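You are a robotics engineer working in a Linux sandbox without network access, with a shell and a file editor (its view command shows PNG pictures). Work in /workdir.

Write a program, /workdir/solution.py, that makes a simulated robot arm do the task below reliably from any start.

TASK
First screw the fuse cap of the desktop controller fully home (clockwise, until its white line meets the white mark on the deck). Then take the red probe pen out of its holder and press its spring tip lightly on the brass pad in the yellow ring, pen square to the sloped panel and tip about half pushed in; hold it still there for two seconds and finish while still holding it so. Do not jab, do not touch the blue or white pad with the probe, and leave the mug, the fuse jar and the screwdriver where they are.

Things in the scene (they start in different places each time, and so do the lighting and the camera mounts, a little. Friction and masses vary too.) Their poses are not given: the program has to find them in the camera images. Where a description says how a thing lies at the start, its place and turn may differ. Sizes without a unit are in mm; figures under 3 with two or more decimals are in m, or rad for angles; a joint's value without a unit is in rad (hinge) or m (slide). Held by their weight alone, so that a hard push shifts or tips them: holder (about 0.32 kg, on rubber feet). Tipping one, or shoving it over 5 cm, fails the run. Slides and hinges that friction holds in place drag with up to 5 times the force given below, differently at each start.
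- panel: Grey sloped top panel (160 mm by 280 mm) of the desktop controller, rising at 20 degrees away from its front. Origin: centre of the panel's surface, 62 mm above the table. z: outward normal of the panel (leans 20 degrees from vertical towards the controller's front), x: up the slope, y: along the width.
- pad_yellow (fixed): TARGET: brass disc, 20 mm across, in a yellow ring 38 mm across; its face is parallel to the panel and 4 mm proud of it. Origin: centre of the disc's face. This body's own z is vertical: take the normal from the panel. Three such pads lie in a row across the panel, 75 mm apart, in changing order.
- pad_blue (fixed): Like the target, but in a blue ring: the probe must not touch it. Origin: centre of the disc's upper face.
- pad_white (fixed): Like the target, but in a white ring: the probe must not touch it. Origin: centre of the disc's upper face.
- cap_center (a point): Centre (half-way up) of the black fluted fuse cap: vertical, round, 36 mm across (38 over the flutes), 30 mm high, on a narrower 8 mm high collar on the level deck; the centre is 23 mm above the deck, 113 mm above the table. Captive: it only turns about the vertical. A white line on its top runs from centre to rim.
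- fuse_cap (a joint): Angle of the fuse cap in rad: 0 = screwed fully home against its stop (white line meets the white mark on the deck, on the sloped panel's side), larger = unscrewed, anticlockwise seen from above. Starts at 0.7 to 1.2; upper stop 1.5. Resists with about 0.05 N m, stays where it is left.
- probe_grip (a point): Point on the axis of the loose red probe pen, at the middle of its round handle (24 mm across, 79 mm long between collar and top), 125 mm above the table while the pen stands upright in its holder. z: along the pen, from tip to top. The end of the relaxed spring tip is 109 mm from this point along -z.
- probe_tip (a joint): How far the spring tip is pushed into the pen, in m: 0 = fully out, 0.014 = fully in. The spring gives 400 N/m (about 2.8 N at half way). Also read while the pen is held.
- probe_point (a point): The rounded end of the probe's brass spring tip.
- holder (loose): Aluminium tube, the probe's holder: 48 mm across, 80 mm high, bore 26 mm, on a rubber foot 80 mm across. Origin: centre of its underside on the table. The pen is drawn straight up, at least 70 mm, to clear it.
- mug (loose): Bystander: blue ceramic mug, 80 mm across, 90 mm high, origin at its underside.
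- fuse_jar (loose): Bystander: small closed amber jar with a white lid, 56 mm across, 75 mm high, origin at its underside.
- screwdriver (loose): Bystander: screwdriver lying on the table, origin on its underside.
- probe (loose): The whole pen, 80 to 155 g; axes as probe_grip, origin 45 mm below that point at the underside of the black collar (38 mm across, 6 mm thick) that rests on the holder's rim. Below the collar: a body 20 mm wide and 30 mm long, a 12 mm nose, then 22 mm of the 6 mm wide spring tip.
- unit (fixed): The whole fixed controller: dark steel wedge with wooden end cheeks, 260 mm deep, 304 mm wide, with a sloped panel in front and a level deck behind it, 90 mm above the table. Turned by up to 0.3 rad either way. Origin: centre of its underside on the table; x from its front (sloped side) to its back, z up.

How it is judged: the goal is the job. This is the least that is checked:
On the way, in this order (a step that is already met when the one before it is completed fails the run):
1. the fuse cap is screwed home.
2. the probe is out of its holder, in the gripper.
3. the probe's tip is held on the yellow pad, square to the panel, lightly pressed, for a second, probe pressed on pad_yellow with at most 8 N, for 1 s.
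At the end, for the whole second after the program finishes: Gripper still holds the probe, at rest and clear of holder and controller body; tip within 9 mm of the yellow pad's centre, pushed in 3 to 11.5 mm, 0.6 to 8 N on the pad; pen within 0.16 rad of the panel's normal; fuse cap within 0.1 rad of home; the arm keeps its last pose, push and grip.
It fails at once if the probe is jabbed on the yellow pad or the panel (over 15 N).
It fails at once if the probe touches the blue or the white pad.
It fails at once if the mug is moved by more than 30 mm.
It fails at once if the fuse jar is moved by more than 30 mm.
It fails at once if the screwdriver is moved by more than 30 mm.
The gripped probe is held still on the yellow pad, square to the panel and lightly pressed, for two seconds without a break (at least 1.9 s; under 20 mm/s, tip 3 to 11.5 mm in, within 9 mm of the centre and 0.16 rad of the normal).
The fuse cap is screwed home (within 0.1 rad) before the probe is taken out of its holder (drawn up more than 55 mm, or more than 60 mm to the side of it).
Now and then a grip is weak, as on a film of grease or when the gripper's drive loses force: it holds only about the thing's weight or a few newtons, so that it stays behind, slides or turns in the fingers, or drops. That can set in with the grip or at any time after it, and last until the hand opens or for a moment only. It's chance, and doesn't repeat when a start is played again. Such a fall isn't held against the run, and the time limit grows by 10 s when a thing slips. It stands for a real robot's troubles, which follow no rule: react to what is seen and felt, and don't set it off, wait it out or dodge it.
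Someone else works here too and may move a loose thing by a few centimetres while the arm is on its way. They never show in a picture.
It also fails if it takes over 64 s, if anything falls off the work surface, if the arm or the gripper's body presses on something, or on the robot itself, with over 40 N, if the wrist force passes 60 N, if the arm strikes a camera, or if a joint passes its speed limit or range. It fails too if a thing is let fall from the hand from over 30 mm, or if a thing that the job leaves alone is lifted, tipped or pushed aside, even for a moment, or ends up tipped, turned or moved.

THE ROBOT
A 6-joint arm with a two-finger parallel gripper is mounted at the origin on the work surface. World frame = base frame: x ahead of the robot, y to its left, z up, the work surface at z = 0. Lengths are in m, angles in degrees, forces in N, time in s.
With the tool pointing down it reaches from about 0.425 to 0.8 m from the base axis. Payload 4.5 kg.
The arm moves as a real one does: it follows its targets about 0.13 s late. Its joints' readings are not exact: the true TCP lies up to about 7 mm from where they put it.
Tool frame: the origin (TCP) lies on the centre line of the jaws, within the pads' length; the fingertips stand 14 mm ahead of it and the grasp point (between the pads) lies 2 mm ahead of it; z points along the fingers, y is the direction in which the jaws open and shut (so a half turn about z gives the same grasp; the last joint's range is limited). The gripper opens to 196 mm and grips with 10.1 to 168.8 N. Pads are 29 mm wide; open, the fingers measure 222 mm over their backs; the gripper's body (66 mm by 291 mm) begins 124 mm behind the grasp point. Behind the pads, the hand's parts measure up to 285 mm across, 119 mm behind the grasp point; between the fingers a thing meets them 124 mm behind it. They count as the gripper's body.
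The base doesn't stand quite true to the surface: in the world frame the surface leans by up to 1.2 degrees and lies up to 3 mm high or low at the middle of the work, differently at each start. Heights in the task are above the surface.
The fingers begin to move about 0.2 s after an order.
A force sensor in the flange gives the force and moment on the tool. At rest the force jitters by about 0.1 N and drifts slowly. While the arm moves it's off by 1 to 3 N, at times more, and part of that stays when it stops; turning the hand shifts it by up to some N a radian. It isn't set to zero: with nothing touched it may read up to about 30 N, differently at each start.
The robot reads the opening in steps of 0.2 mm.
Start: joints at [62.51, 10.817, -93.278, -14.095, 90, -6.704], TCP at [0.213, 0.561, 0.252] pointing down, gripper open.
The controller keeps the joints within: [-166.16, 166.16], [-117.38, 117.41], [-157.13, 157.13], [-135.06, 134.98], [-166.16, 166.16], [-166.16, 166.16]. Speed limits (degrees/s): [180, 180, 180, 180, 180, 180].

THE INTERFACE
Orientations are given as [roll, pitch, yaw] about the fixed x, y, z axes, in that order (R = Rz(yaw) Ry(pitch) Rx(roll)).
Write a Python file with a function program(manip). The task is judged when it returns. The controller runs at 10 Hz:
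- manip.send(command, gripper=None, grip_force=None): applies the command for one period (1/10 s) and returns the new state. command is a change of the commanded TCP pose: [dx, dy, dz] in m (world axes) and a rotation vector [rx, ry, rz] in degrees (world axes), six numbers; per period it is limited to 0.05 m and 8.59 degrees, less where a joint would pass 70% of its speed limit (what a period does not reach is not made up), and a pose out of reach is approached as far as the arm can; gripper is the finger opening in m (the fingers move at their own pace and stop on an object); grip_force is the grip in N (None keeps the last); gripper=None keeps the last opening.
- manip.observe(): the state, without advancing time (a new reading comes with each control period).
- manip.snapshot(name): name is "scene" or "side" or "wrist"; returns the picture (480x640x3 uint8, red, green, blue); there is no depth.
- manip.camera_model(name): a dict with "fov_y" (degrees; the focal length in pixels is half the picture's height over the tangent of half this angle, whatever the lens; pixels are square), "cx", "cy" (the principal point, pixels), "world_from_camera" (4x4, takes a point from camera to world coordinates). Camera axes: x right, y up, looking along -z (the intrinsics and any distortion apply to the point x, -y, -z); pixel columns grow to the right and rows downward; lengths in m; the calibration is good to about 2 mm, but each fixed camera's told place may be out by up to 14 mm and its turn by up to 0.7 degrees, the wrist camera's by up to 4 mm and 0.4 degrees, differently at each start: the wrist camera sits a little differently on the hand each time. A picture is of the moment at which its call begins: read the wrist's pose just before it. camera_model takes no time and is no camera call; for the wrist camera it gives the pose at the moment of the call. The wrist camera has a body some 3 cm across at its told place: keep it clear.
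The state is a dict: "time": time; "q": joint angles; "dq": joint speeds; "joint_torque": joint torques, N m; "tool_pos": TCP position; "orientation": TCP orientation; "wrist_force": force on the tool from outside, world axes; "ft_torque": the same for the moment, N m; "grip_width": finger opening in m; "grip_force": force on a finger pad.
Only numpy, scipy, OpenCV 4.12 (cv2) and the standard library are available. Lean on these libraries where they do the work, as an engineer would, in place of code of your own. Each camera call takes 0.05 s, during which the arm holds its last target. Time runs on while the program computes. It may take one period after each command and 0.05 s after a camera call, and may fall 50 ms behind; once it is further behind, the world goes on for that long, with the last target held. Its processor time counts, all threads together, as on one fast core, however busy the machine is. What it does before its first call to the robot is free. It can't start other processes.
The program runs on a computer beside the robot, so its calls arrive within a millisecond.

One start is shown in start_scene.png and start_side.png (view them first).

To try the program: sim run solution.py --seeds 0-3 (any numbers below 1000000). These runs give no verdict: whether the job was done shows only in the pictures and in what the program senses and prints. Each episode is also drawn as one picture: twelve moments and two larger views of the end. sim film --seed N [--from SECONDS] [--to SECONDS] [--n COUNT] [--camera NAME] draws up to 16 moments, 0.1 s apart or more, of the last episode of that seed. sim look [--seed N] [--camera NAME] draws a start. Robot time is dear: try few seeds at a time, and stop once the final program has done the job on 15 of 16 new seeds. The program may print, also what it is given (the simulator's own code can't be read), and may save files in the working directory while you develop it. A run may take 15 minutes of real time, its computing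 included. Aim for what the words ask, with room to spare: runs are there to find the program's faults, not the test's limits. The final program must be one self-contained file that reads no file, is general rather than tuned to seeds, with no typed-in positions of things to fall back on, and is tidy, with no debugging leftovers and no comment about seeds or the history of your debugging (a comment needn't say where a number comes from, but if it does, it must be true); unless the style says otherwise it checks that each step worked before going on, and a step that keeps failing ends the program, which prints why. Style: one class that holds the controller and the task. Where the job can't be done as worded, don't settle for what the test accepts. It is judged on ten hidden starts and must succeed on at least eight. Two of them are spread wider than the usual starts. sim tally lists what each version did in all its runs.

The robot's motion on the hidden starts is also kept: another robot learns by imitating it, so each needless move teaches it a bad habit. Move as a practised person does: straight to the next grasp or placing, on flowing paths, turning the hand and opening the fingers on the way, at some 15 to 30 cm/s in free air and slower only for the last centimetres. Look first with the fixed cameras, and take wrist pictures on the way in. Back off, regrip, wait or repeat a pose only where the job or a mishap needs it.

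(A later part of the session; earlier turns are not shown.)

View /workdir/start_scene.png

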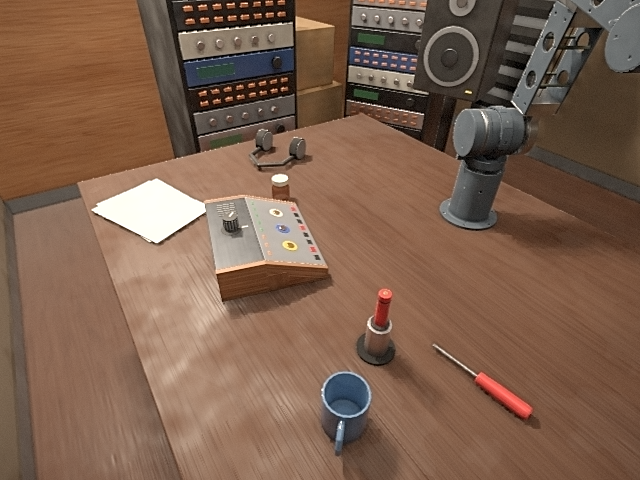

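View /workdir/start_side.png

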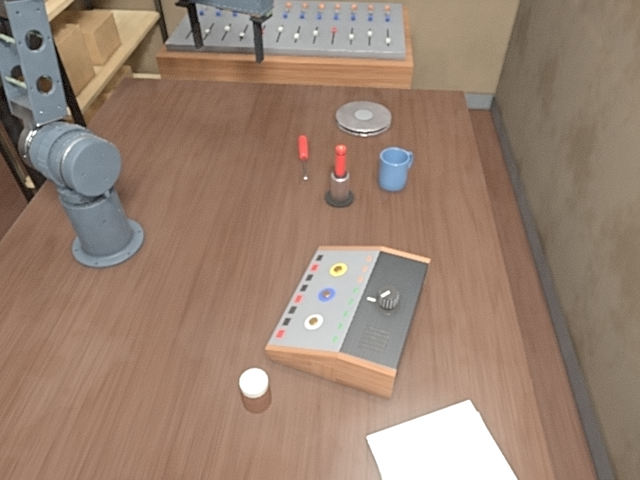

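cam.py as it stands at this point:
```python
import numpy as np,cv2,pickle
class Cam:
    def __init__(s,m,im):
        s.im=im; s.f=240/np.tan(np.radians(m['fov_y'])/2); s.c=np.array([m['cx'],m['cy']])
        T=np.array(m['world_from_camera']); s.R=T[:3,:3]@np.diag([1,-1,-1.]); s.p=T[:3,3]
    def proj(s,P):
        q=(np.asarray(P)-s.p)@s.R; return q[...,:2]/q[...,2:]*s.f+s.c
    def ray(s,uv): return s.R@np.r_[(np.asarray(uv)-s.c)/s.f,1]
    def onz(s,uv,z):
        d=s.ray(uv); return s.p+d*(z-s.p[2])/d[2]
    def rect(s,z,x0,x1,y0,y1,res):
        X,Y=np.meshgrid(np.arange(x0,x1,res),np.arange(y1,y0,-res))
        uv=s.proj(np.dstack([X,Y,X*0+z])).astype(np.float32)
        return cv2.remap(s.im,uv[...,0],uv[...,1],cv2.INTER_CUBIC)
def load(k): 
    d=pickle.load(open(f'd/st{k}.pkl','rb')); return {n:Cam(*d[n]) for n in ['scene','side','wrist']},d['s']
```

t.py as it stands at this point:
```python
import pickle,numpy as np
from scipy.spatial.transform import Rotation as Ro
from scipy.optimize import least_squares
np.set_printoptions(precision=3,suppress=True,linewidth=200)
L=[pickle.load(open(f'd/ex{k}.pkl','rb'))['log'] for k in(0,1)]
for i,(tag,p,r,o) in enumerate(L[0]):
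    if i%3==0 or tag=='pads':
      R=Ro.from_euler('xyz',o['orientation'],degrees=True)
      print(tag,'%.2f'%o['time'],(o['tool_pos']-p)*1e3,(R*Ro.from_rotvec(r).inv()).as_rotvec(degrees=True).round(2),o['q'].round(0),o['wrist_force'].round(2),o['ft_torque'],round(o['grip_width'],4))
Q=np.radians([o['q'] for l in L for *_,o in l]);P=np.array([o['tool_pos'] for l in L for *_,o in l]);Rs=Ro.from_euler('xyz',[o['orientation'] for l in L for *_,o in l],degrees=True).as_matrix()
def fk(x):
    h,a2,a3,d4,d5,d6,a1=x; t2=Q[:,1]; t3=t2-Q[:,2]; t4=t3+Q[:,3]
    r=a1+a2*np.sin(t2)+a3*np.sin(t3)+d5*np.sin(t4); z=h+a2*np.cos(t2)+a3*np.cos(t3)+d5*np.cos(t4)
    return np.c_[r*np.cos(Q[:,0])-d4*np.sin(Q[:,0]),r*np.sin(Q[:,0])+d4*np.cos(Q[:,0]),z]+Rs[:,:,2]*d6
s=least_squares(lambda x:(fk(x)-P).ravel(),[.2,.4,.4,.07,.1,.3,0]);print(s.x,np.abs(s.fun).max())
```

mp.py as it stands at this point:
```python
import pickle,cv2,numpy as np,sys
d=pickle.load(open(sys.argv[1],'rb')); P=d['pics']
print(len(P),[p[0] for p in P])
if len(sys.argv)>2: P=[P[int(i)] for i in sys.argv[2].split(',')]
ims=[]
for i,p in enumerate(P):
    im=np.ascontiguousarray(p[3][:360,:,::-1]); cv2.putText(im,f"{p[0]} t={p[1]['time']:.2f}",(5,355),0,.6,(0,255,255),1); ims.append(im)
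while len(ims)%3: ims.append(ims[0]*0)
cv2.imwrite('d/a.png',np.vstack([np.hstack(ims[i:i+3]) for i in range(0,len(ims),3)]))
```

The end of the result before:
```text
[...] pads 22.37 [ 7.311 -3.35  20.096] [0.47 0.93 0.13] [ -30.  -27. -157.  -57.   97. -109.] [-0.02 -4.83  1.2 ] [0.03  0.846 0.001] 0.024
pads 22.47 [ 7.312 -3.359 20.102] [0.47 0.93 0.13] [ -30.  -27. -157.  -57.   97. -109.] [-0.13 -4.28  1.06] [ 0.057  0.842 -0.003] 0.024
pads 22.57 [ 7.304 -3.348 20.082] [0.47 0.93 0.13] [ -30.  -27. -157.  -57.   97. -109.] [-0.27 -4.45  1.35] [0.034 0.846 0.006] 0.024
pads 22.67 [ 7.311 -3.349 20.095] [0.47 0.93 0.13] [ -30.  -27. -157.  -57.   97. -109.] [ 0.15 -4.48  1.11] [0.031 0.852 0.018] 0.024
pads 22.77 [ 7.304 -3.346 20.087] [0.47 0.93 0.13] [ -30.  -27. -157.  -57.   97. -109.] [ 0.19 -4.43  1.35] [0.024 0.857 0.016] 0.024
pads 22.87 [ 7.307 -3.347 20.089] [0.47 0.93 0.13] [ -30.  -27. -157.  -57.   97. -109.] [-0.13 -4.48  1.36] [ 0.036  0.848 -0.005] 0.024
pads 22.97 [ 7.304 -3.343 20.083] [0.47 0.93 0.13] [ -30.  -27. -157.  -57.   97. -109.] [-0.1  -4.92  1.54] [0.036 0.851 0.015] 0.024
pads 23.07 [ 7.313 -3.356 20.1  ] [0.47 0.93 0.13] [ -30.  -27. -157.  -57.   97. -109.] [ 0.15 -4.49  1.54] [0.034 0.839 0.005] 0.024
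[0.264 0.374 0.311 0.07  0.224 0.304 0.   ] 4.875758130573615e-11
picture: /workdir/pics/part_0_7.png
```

```bash
cd /workdir; cat > t.py <<'E'
from cam import *
from scipy.spatial.transform import Rotation as Ro
rows=[]
for k in [0,1,2,4,5,7]:
    c,s=load(k); w=c['wrist']; R=Ro.from_euler('xyz',s['orientation'],degrees=True).as_matrix()
    ims=[]
    for sg,x0 in((-1,20),(1,500)):
        im=cv2.resize(w.im[235:345,x0:x0+140],None,fx=5,fy=5,interpolation=cv2.INTER_CUBIC)
        h=s['grip_width']/2
        pts=np.array([[.0145,sg*h,-.04],[.0145,sg*h,.014],[-.0145,sg*h,.014],[.0145,sg*h,.014],[.0145,sg*(h+.013),.014],[.0145,sg*(h+.013),-.04]])
        uv=(w.proj(pts@R.T+s['tool_pos'])-[x0,235]+.5)*5
        cv2.polylines(im,[uv.astype(np.int32)],False,(0,255,0)); ims.append(im)
    rows.append(np.hstack(ims))
cv2.imwrite('d/a.png',np.vstack(rows[:4])[...,::-1])
E
python3 t.py
```

View /workdir/d/a.png

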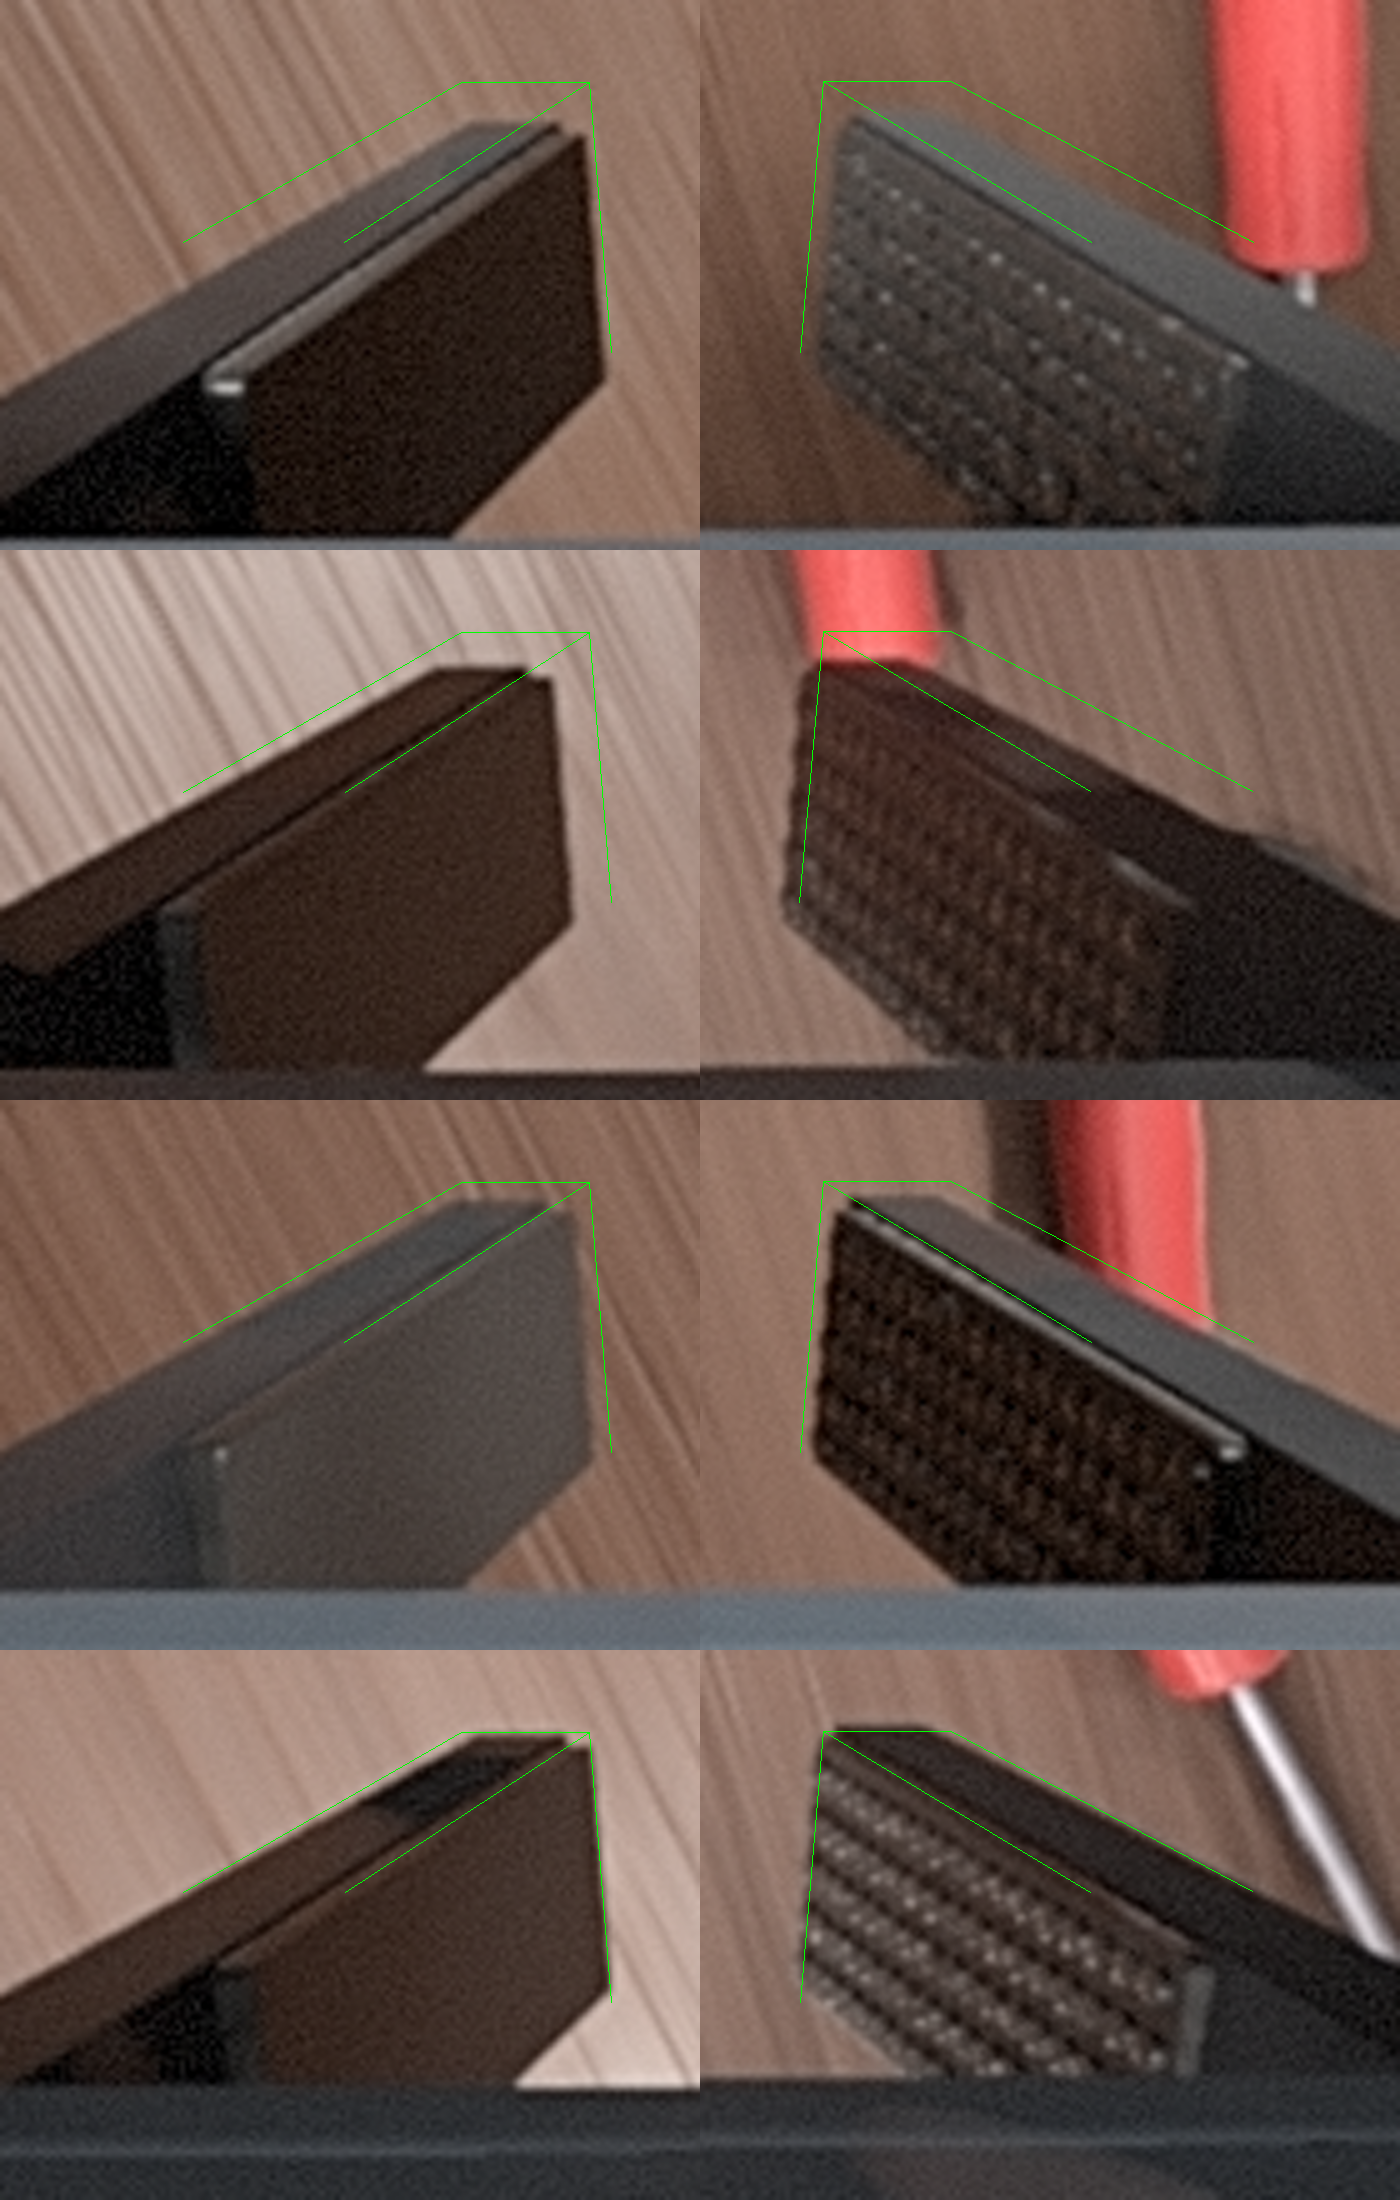

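```bash
cd /workdir; cat > t.py <<'E'
from cam import *
rows=[]
def crop(p,u,v,r=55): 
    im=cv2.copyMakeBorder(p[3],100,100,100,100,0); return cv2.resize(im[v+100-r:v+100+r,u+100-r:u+100+r],(480,480),interpolation=cv2.INTER_CUBIC)
P=pickle.load(open('d/ex0.pkl','rb'))['pics'];Q=pickle.load(open('d/ex1.pkl','rb'))['pics']
a=np.hstack([crop(P[6],335,235),crop(P[9],340,265),crop(P[9],160,215),crop(P[19],340,245)])
b=np.hstack([crop(Q[6],335,235),crop(Q[9],340,265),crop(Q[9],160,215),crop(Q[19],340,245)])
cv2.imwrite('d/b.png',np.vstack([a,b])[...,::-1])
E
python3 t.py; python3 mp.py d/ex1.pkl 3,4,5,6,9,12,14,15,19
```

View /workdir/d/b.png

View /workdir/d/a.png

```text
28 ['cap', 'cap', 'cap', 'cap', 'cap', 'cap', 'capE', 'capd', 'capd', 'capdE', 'capu', 'capu', 'capuE', 'pen', 'pen', 'pen', 'penE', 'pend', 'pend', 'pendE', 'penuE', 'pad', 'pad', 'pad', 'pad', 'padE', 'paddE', 'padsE']
```

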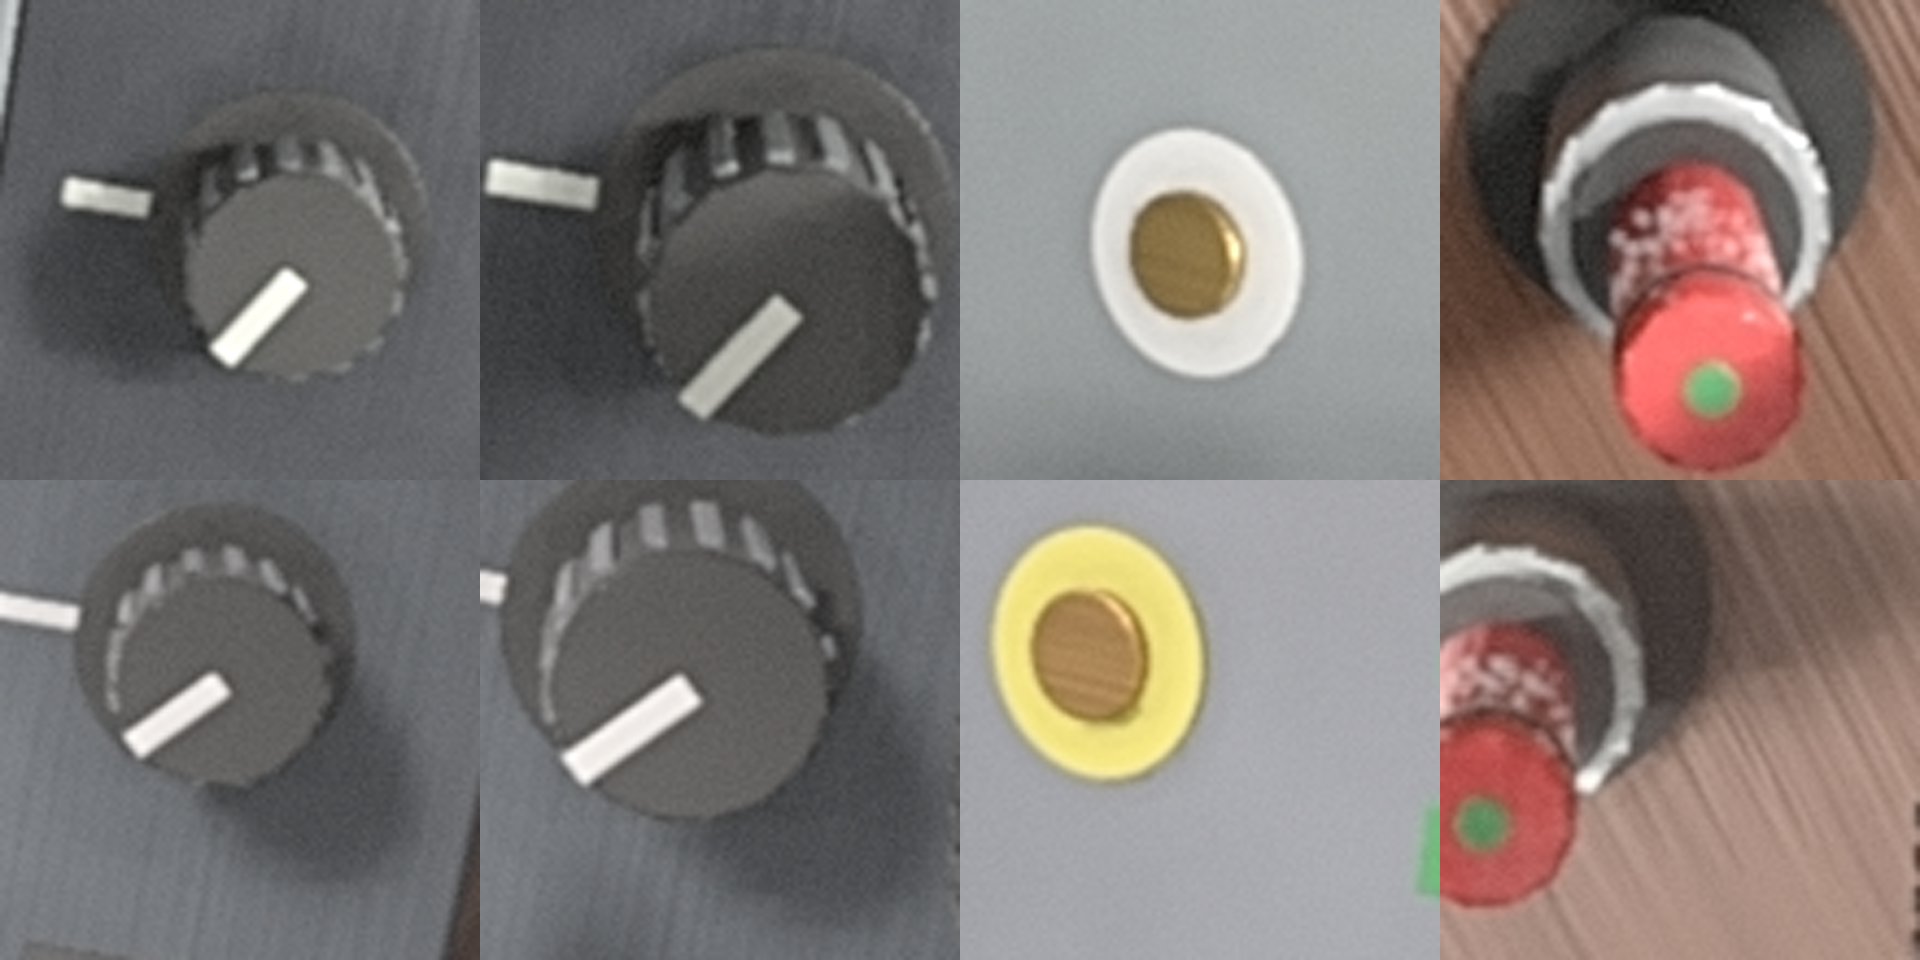

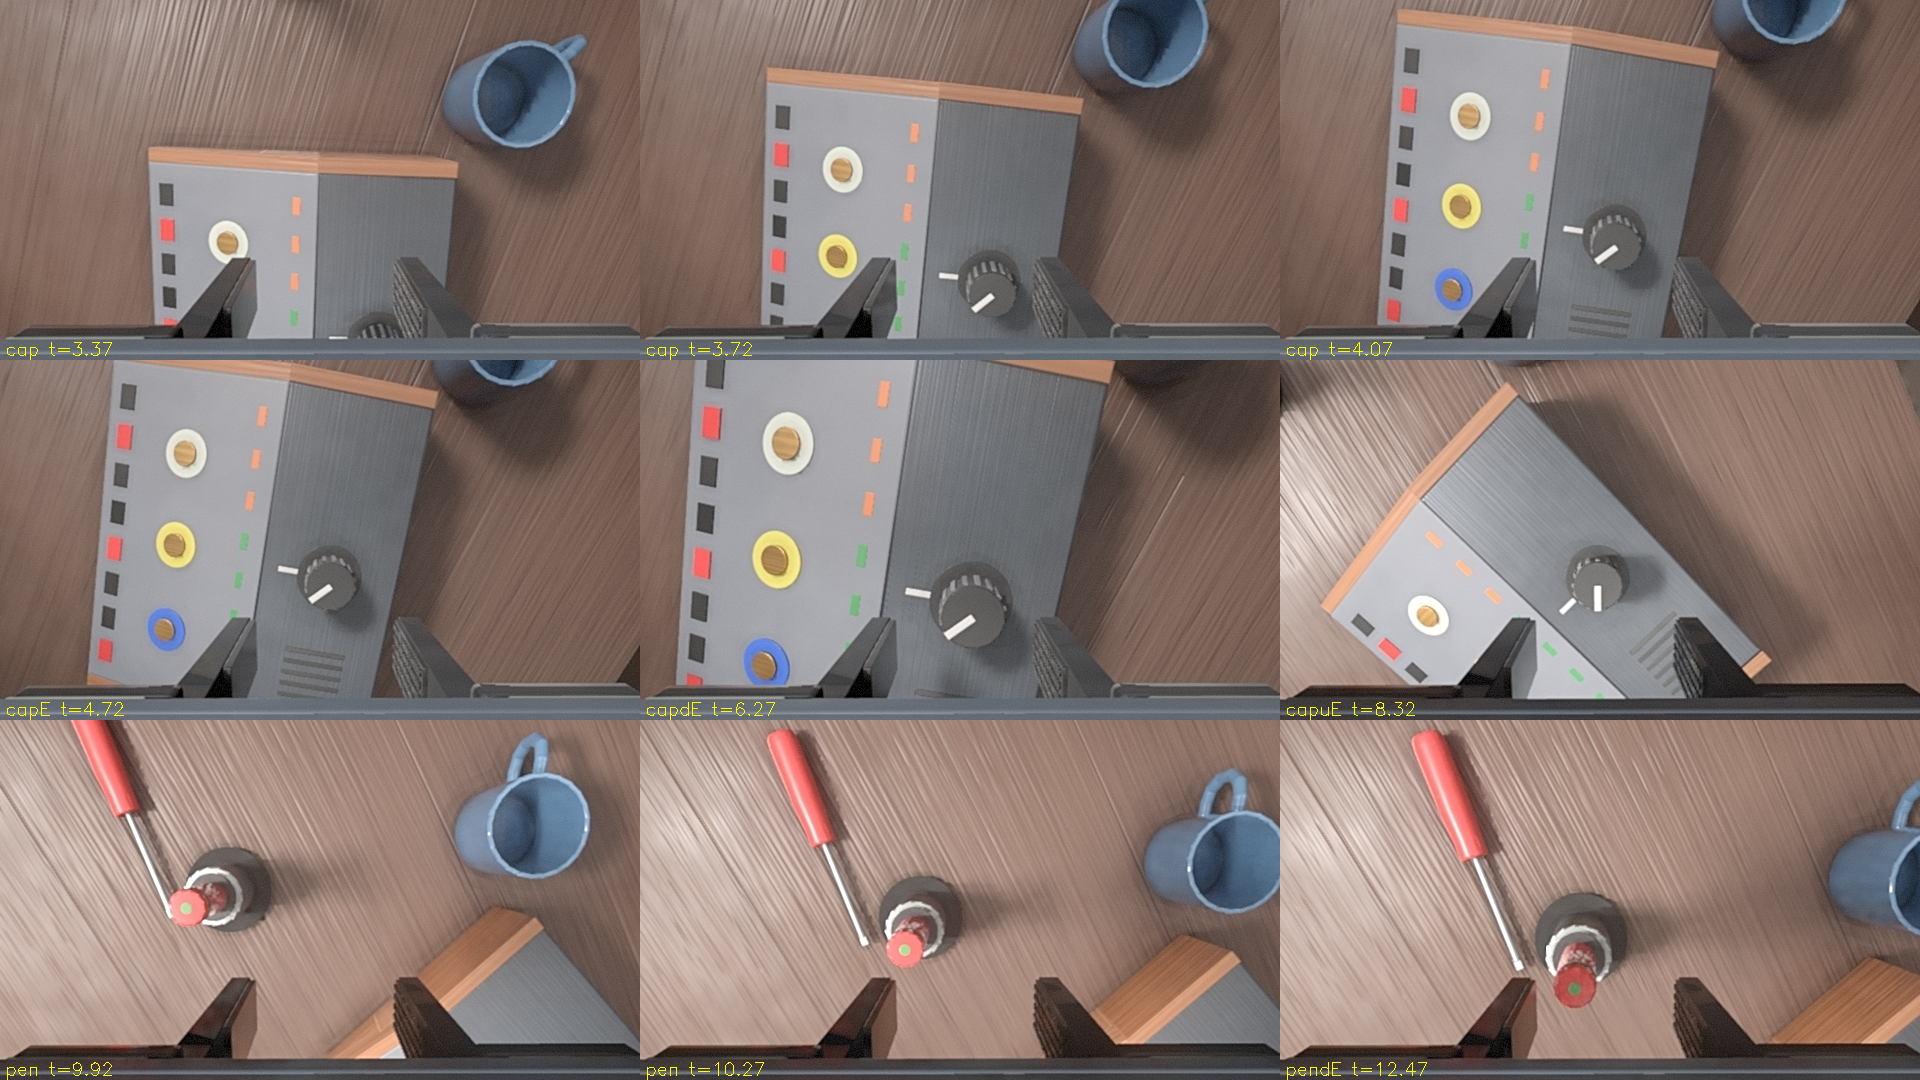

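```bash
cd /workdir; cat > vis.py <<'E'
from types import SimpleNamespace
import cv2, numpy as np
from scipy.optimize import least_squares
from scipy.spatial.transform import Rotation
X,Y,Z=np.eye(3)
def make_view(model,image,state=None,mount=np.zeros(3)):
    pose=np.array(model['world_from_camera'])
    v=SimpleNamespace(image=image.astype(np.float32),focal=image.shape[0]/2/np.tan(np.radians(model['fov_y'])/2),centre=np.array([model['cx'],model['cy']]),axes=pose[:3,:3]*[1,-1,-1],eye=pose[:3,3],free=np.zeros(image.shape[:2],np.uint8))
    v.free[2:-2,2:-2]=1
    if state is not None:
        v.tcp=state['tool_pos']; v.tool=Rotation.from_euler('xyz',state['orientation'],degrees=True).as_matrix(); v.eye=v.eye+v.tool@mount; v.w=state['grip_width']
    return v
def mask_hand(v):
    v.free[310:]=0
    for s in(-1,1):
        box=np.array([[x,s*(v.w/2+y),z] for x in(-.016,.016) for y in(-.0015,.015) for z in(.015,-.12)])
        cv2.fillConvexPoly(v.free,cv2.convexHull(project(v,v.tcp+box@v.tool.T).astype(np.int32)),0)
    return v
def project(v,p):
    q=(p-v.eye)@v.axes; return q[...,:2]/q[...,2:]*v.focal+v.centre
def sample(im,uv): return cv2.remap(im,uv.astype(np.float32),None,cv2.INTER_LINEAR)
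def circle(c,n,r,count=32):
    a=np.cross(n,X); a/=np.linalg.norm(a); b=np.cross(n,a)
    t=np.linspace(0,2*np.pi,count,endpoint=False)[:,None]
    return np.stack([c+r*(a*np.cos(t)+b*np.sin(t)),b*np.cos(t)-a*np.sin(t)],1)
def segment(a,b,count=6):
    p=a+(b-a)*np.linspace(.15,.85,count)[:,None]
    return np.stack([p,np.broadcast_to((b-a)/np.linalg.norm(b-a),p.shape)],1)
def stripe(c,ang,r0,r1,w):
    d=np.array([np.cos(ang),np.sin(ang),0]); s=np.cross(Z,d)*w/2
    k=[c+d*r0-s,c+d*r1-s,c+d*r1+s,c+d*r0+s]
    return np.vstack([segment(k[i-1],k[i],3 if i%2==0 else 8) for i in range(4)])
def trace(v,o):
    uv=project(v,o[:,0]); t=project(v,o[:,0]+1e-4*o[:,1])-uv
    n=t[:,::-1]*[1,-1]/np.linalg.norm(t,axis=1,keepdims=True)
    return uv,n,sample(v.free,uv[None])[0]>0
def best_shift(v,o,reach):
    uv,n,ok=trace(v,o)
    if ok.sum()<12: return np.zeros(2)
    g=np.stack(np.meshgrid(*[np.arange(-reach,reach+1)]*2),-1)
    sc=0
    for p,m in zip(uv[ok],n[ok]):
        size=(2*reach+1,)*2
        d=cv2.getRectSubPix(v.gray,size,p+m)-cv2.getRectSubPix(v.gray,size,p-m)
    return
def find_edges(v,o,reach,shift=0):
    uv,n,ok=trace(v,o); uv=uv+shift
    s=np.arange(-reach-1,reach+1.1,.5)
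    prof=sample(v.image,uv[:,None]+s[None,:,None]*n[:,None])
    g=np.linalg.norm(prof[:,2:]-prof[:,:-2],axis=2)
    g=cv2.GaussianBlur(g,(5,1),1.)
    mid=g[:,1:-1]; peak=(mid>=g[:,:-2])&(mid>g[:,2:])
    off=s[2:-2]
    k=np.argmax(mid*peak*np.exp(-.5*(off/reach)**2),1); i=np.arange(len(k))
    a,b,c=g[i,k],g[i,k+1],g[i,k+2]
    d=off[k]+.25*(a-c)/np.minimum(a-2*b+c,-1e-6)
    found=ok&peak[i,k]&(b>8)
    return uv+n*np.where(found,d,0)[:,None],n,found,ok
def fit(views,model,x0,sigma,reaches=(4,2),x=None):
    x0=np.array(x0,float); sigma=np.array(sigma,float); x=x0 if x is None else np.array(x,float)
    for r in reaches:
        E=[find_edges(v,model(x),r) for v in views]
        def res(u):
            p=model(x0+u*sigma)[:,0]
            return np.concatenate([((project(v,p)-e)*n).sum(1)[f] for v,(e,n,f,_) in zip(views,E)]+[.3*u])
        s=least_squares(res,(x-x0)/sigma,loss='cauchy',f_scale=r/4,xtol=1e-3,ftol=1e-3); x=x0+s.x*sigma
    e=s.fun[:-len(x)]
    return x,(np.abs(e)<.8).sum()/max(sum(k[3].sum() for k in E),1),sum(k[3].sum() for k in E),np.median(np.abs(e))
def draw(v,o,box=None,sc=3):
    im=cv2.resize(v.image.astype(np.uint8),None,fx=sc,fy=sc,interpolation=cv2.INTER_CUBIC)
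    for p in project(v,o[:,0]): cv2.circle(im,tuple(((p+.5)*sc-.5).round().astype(int)),1,(0,255,0),-1)
    return im
E
cat > t.py <<'E'
from vis import *; import pickle,time
np.set_printoptions(precision=2,suppress=True,linewidth=200)
def fingers(v,m,a=.0132,b=.0147,t=.012,t2=.013):
    h=v.w/2; o=[]
    for s in(-1,1):
        A=np.array
        o+=[segment(A([a,s*h,.014]),A([-a,s*h,.014]),12),segment(A([-a,s*h,.014]),A([-a,s*h,.002]),6),segment(A([b,s*(h+.003),.014]),A([b,s*(h+t),.014]),6),segment(A([b,s*(h+t),.014]),A([b,s*(h+t2),-.03]),10)]
    o=np.vstack(o); o[:,0]-=m; o=o@v.tool.T; o[:,0]+=v.tcp; return o
out=[]
for k in range(12):
    d=pickle.load(open(f'd/st{k}.pkl','rb')); v=make_view(*d['wrist'],d['s'])
    x,q,n,e=fit([v],lambda x:fingers(v,x[:3]),[0,0,0],[.003]*3,(10,6,3))
    x,q,n,e=fit([v],lambda x:fingers(v,x[:3],*x[3:]),[*x,.0132,.0147,.012,.013],[.003]*3+[.002,.002,.002,.003],(3,2,2)); print(k,x*1e3,round(q,2),e); out.append(x)
print(np.mean(out,0)*1e3,np.std(out,0)*1e3)
S=np.radians(20)
def unit(x):
    c=x[:3]; R=Rotation.from_rotvec([x[4],x[5],0]).as_matrix()@Rotation.from_rotvec(Z*x[3]).as_matrix(); n=np.array([-np.sin(S),0,np.cos(S)])
    cx,cy,th,m0,m1,mw,l0,l1,lw,rr,rh=x[6:]
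    o=[circle(Y*.075*i-n*rh,n,rr) for i in(-1,0,1)]+[circle(Y*.075*i,n,.01,16) for i in(-1,0,1)]
    o+=[stripe(np.array([cx,cy,.0905-.0658]),np.pi,m0,m1,mw),stripe(np.array([cx,cy,.1285-.0658]),np.pi+th,l0,l1,lw),circle(np.array([cx,cy,.128-.0658]),Z,.018)]
    o=np.vstack(o)@R.T; o[:,0]+=c; return o
for k,th in((0,1.0),(1,.75)):
    d=pickle.load(open(f'd/ex{k}.pkl','rb')); V=[mask_hand(make_view(p[2],p[3],p[1])) for p in d['pics']]
    x0=np.r_[d['b'][1:3],.066,d['b'][3],0,0,.13,0,th,.026,.042,.005,0,.018,.005,.019,.003]
    best=max((fit([V[6]],lambda x:unit(np.r_[x,x0[4:]])[:96],x0[:4]+[dx,dy,0,0],[.02,.02,.005,.05],(8,4)) for dx in(-.01,0,.01) for dy in(-.01,0,.01)),key=lambda r:r[1]); x0[:4]=best[0]
    sg=[.01,.01,.005,.05,.01,.01,.01,.005,.3]+[1e-5]*8
    x,*q=fit([V[6]],unit,x0,sg,(8,5,3,2)); print(x*1e3,q)
    sg=[.01,.01,.005,.05,.01,.01,.01,.005,.3]+[.002]*8
    x,*q=fit(V[4:13],unit,x,sg,(4,3,2,2)); print(x*1e3,q)
    for i in list(range(3,13))+list(range(21,28)):
        t=time.time();y,*q=fit([V[i]],lambda y:unit(np.r_[y,x[4:8],x[8:]]),x[:4],[.01,.01,.01,.05],(8,4,2)); print(i,d['pics'][i][0],(y-x[:4])*1e3,np.array(q),round(time.time()-t,3))
    cv2.imwrite(f'd/u{k}.png',draw(V[6],unit(x))[:1000,:1400,::-1])
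E
python3 t.py
```

```text
0 [ 3.33 -0.5   3.4  12.88 14.45 11.5  12.89] 0.66 0.16173069647908733
1 [ 2.7   2.9   2.77 12.77 14.38 11.68 13.04] 0.91 0.22429296953335554
2 [ 0.81  0.29  3.8  12.96 14.57 11.65 12.41] 0.99 0.2012271703042723
3 [ 3.86 -0.84  1.26 12.96 14.46 12.33 14.11] 0.79 0.27958274452034965
4 [ 0.22  0.02 -0.45 12.79 14.37 11.53 13.26] 0.82 0.3653238704656345
5 [ 4.44 -0.95  0.71 13.64 15.05 12.32 12.27] 0.59 0.19119573980596377
6 [ 1.46  0.81  3.05 12.76 14.38 11.38 13.1 ] 0.87 0.25045843073241114
7 [ 1.39 -0.9   5.11 12.91 14.57 11.1  12.55] 0.96 0.17389616457116563
8 [ 1.6   1.04  2.94 12.87 14.52 11.62 13.29] 0.71 0.16613282359977988
9 [ 0.39 -1.69  3.11 12.95 14.63 10.91 12.14] 0.78 0.16653300606418034
10 [ 3.87 -1.74  0.72 12.85 14.45 11.44 13.41] 0.87 0.1915538999489244
11 [ 3.09  2.97  0.17 12.77 14.43 11.37 12.84] 0.91 0.26387008969610487
[ 2.27  0.12  2.22 12.93 14.52 11.57 12.94] [1.4  1.51 1.62 0.23 0.18 0.4  0.53]
[ 423.57  -24.2    67.77 -150.18   19.1     5.95  130.83   -0.23  977.46   26.     42.      5.     -0.     18.      5.     19.01    3.  ] [np.float64(0.8878504672897196), np.int64(214), np.float64(0.19162939178048521)]
[ 423.83  -24.02   68.72 -148.49   12.01  -19.79  131.37    0.33 1006.88   25.95   41.7     4.89   -0.25   18.52    4.76   19.21    2.65] [np.float64(0.7353723404255319), np.int64(1504), np.float64(0.38652125648246843)]
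3 cap [-0.47  0.01 -3.57 -1.14] [ 0.92 50.    0.19] 0.045
4 cap [-0.    0.21 -0.38  0.67] [  0.94 107.     0.17] 0.042
5 cap [ 0.04  0.05 -0.18 -1.29] [  0.88 194.     0.19] 0.041
6 capE [ 0.02 -0.09 -0.35 -2.13] [  0.89 214.     0.22] 0.038
7 capd [ 0.01 -0.14 -0.25 -1.65] [  0.89 203.     0.19] 0.038
8 capd [-0.09 -0.23 -0.58 -1.3 ] [  0.89 191.     0.23] 0.038
9 capdE [-0.17 -0.27 -0.73 -1.32] [  0.85 183.     0.31] 0.045
10 capu [-0.3   0.56  0.6   0.72] [  0.86 162.     0.21] 0.043
11 capu [-0.41  1.03  1.09  0.67] [  0.88 130.     0.25] 0.052
12 capuE [-0.43  1.25  1.3   1.66] [  0.85 124.     0.19] 0.046
21 pad [ 0.24 -0.46 -5.9  17.54] [ 0.91 55.    0.26] 0.065
22 pad [-0.81  0.69 -1.69  0.09] [  0.85 149.     0.22] 0.05
23 pad [-0.71  0.75 -1.74 -2.42] [  0.84 199.     0.22] 0.052
24 pad [-0.21  0.61 -2.32 -4.13] [  0.87 220.     0.26] 0.048
25 padE [-0.22  0.62 -2.16 -4.11] [  0.85 220.     0.29] 0.047
26 paddE [-0.17  0.46 -2.51 -4.24] [  0.84 209.     0.29] 0.051
27 padsE [-0.31  0.43 -2.37 -4.34] [  0.84 203.     0.29] 0.047
[518.96  10.04  67.05 285.36  -2.75  28.07 131.04  -0.52 783.73  26.    42.     5.     0.    18.     5.    19.01   3.  ] [np.float64(0.8681818181818182), np.int64(220), np.float64(0.2575700857367638)]
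[519.19   9.94  66.15 285.84  -9.02  45.32 129.79  -1.1  817.14  24.85  40.68   4.31   0.08  19.06   4.95  18.93   2.21] [np.float64(0.6927239927841251), np.int64(1663), np.float64(0.31010059907088916)]
3 cap [ -1.93   0.46  -0.38 -22.46] [ 0.89 35.    0.14] 0.042
4 cap [-0.17  0.55  0.42 -1.94] [  0.86 161.     0.16] 0.042
5 cap [-0.05  0.23  0.04  0.1 ] [  0.88 218.     0.18] 0.038
6 capE [-0.05  0.15  0.04  0.68] [  0.89 220.     0.21] 0.038
7 capd [ 0.03 -0.05 -0.03  0.43] [  0.87 220.     0.21] 0.039
8 capd [ 0.06 -0.17 -0.03 -0.09] [  0.88 204.     0.21] 0.038
9 capdE [ 0.07 -0.21  0.01 -0.28] [  0.88 200.     0.21] 0.038
10 capu [-2.2   1.27 -0.71 -1.  ] [  0.84 172.     0.19] 0.047
11 capu [-3.25  2.45 -1.44 -1.69] [  0.82 148.     0.16] 0.05
12 capuE [-3.79  3.41 -1.76 -2.28] [  0.82 124.     0.25] 0.057
21 pad [ -3.24   2.84   1.9  -22.25] [ 0.95 40.    0.14] 0.057
22 pad [-1.51  2.55  2.74  1.21] [  0.81 144.     0.28] 0.043
23 pad [-1.    1.62  2.53  2.9 ] [  0.82 160.     0.33] 0.046
24 pad [-1.34  1.22  3.33  2.82] [  0.82 190.     0.37] 0.048
25 padE [-1.38  1.12  3.3   1.33] [  0.76 193.     0.36] 0.048
26 paddE [-1.12  0.9   3.14  4.23] [  0.75 179.     0.46] 0.049
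27 padsE [-0.98  0.77  2.89  4.54] [  0.74 168.     0.45] 0.049
```

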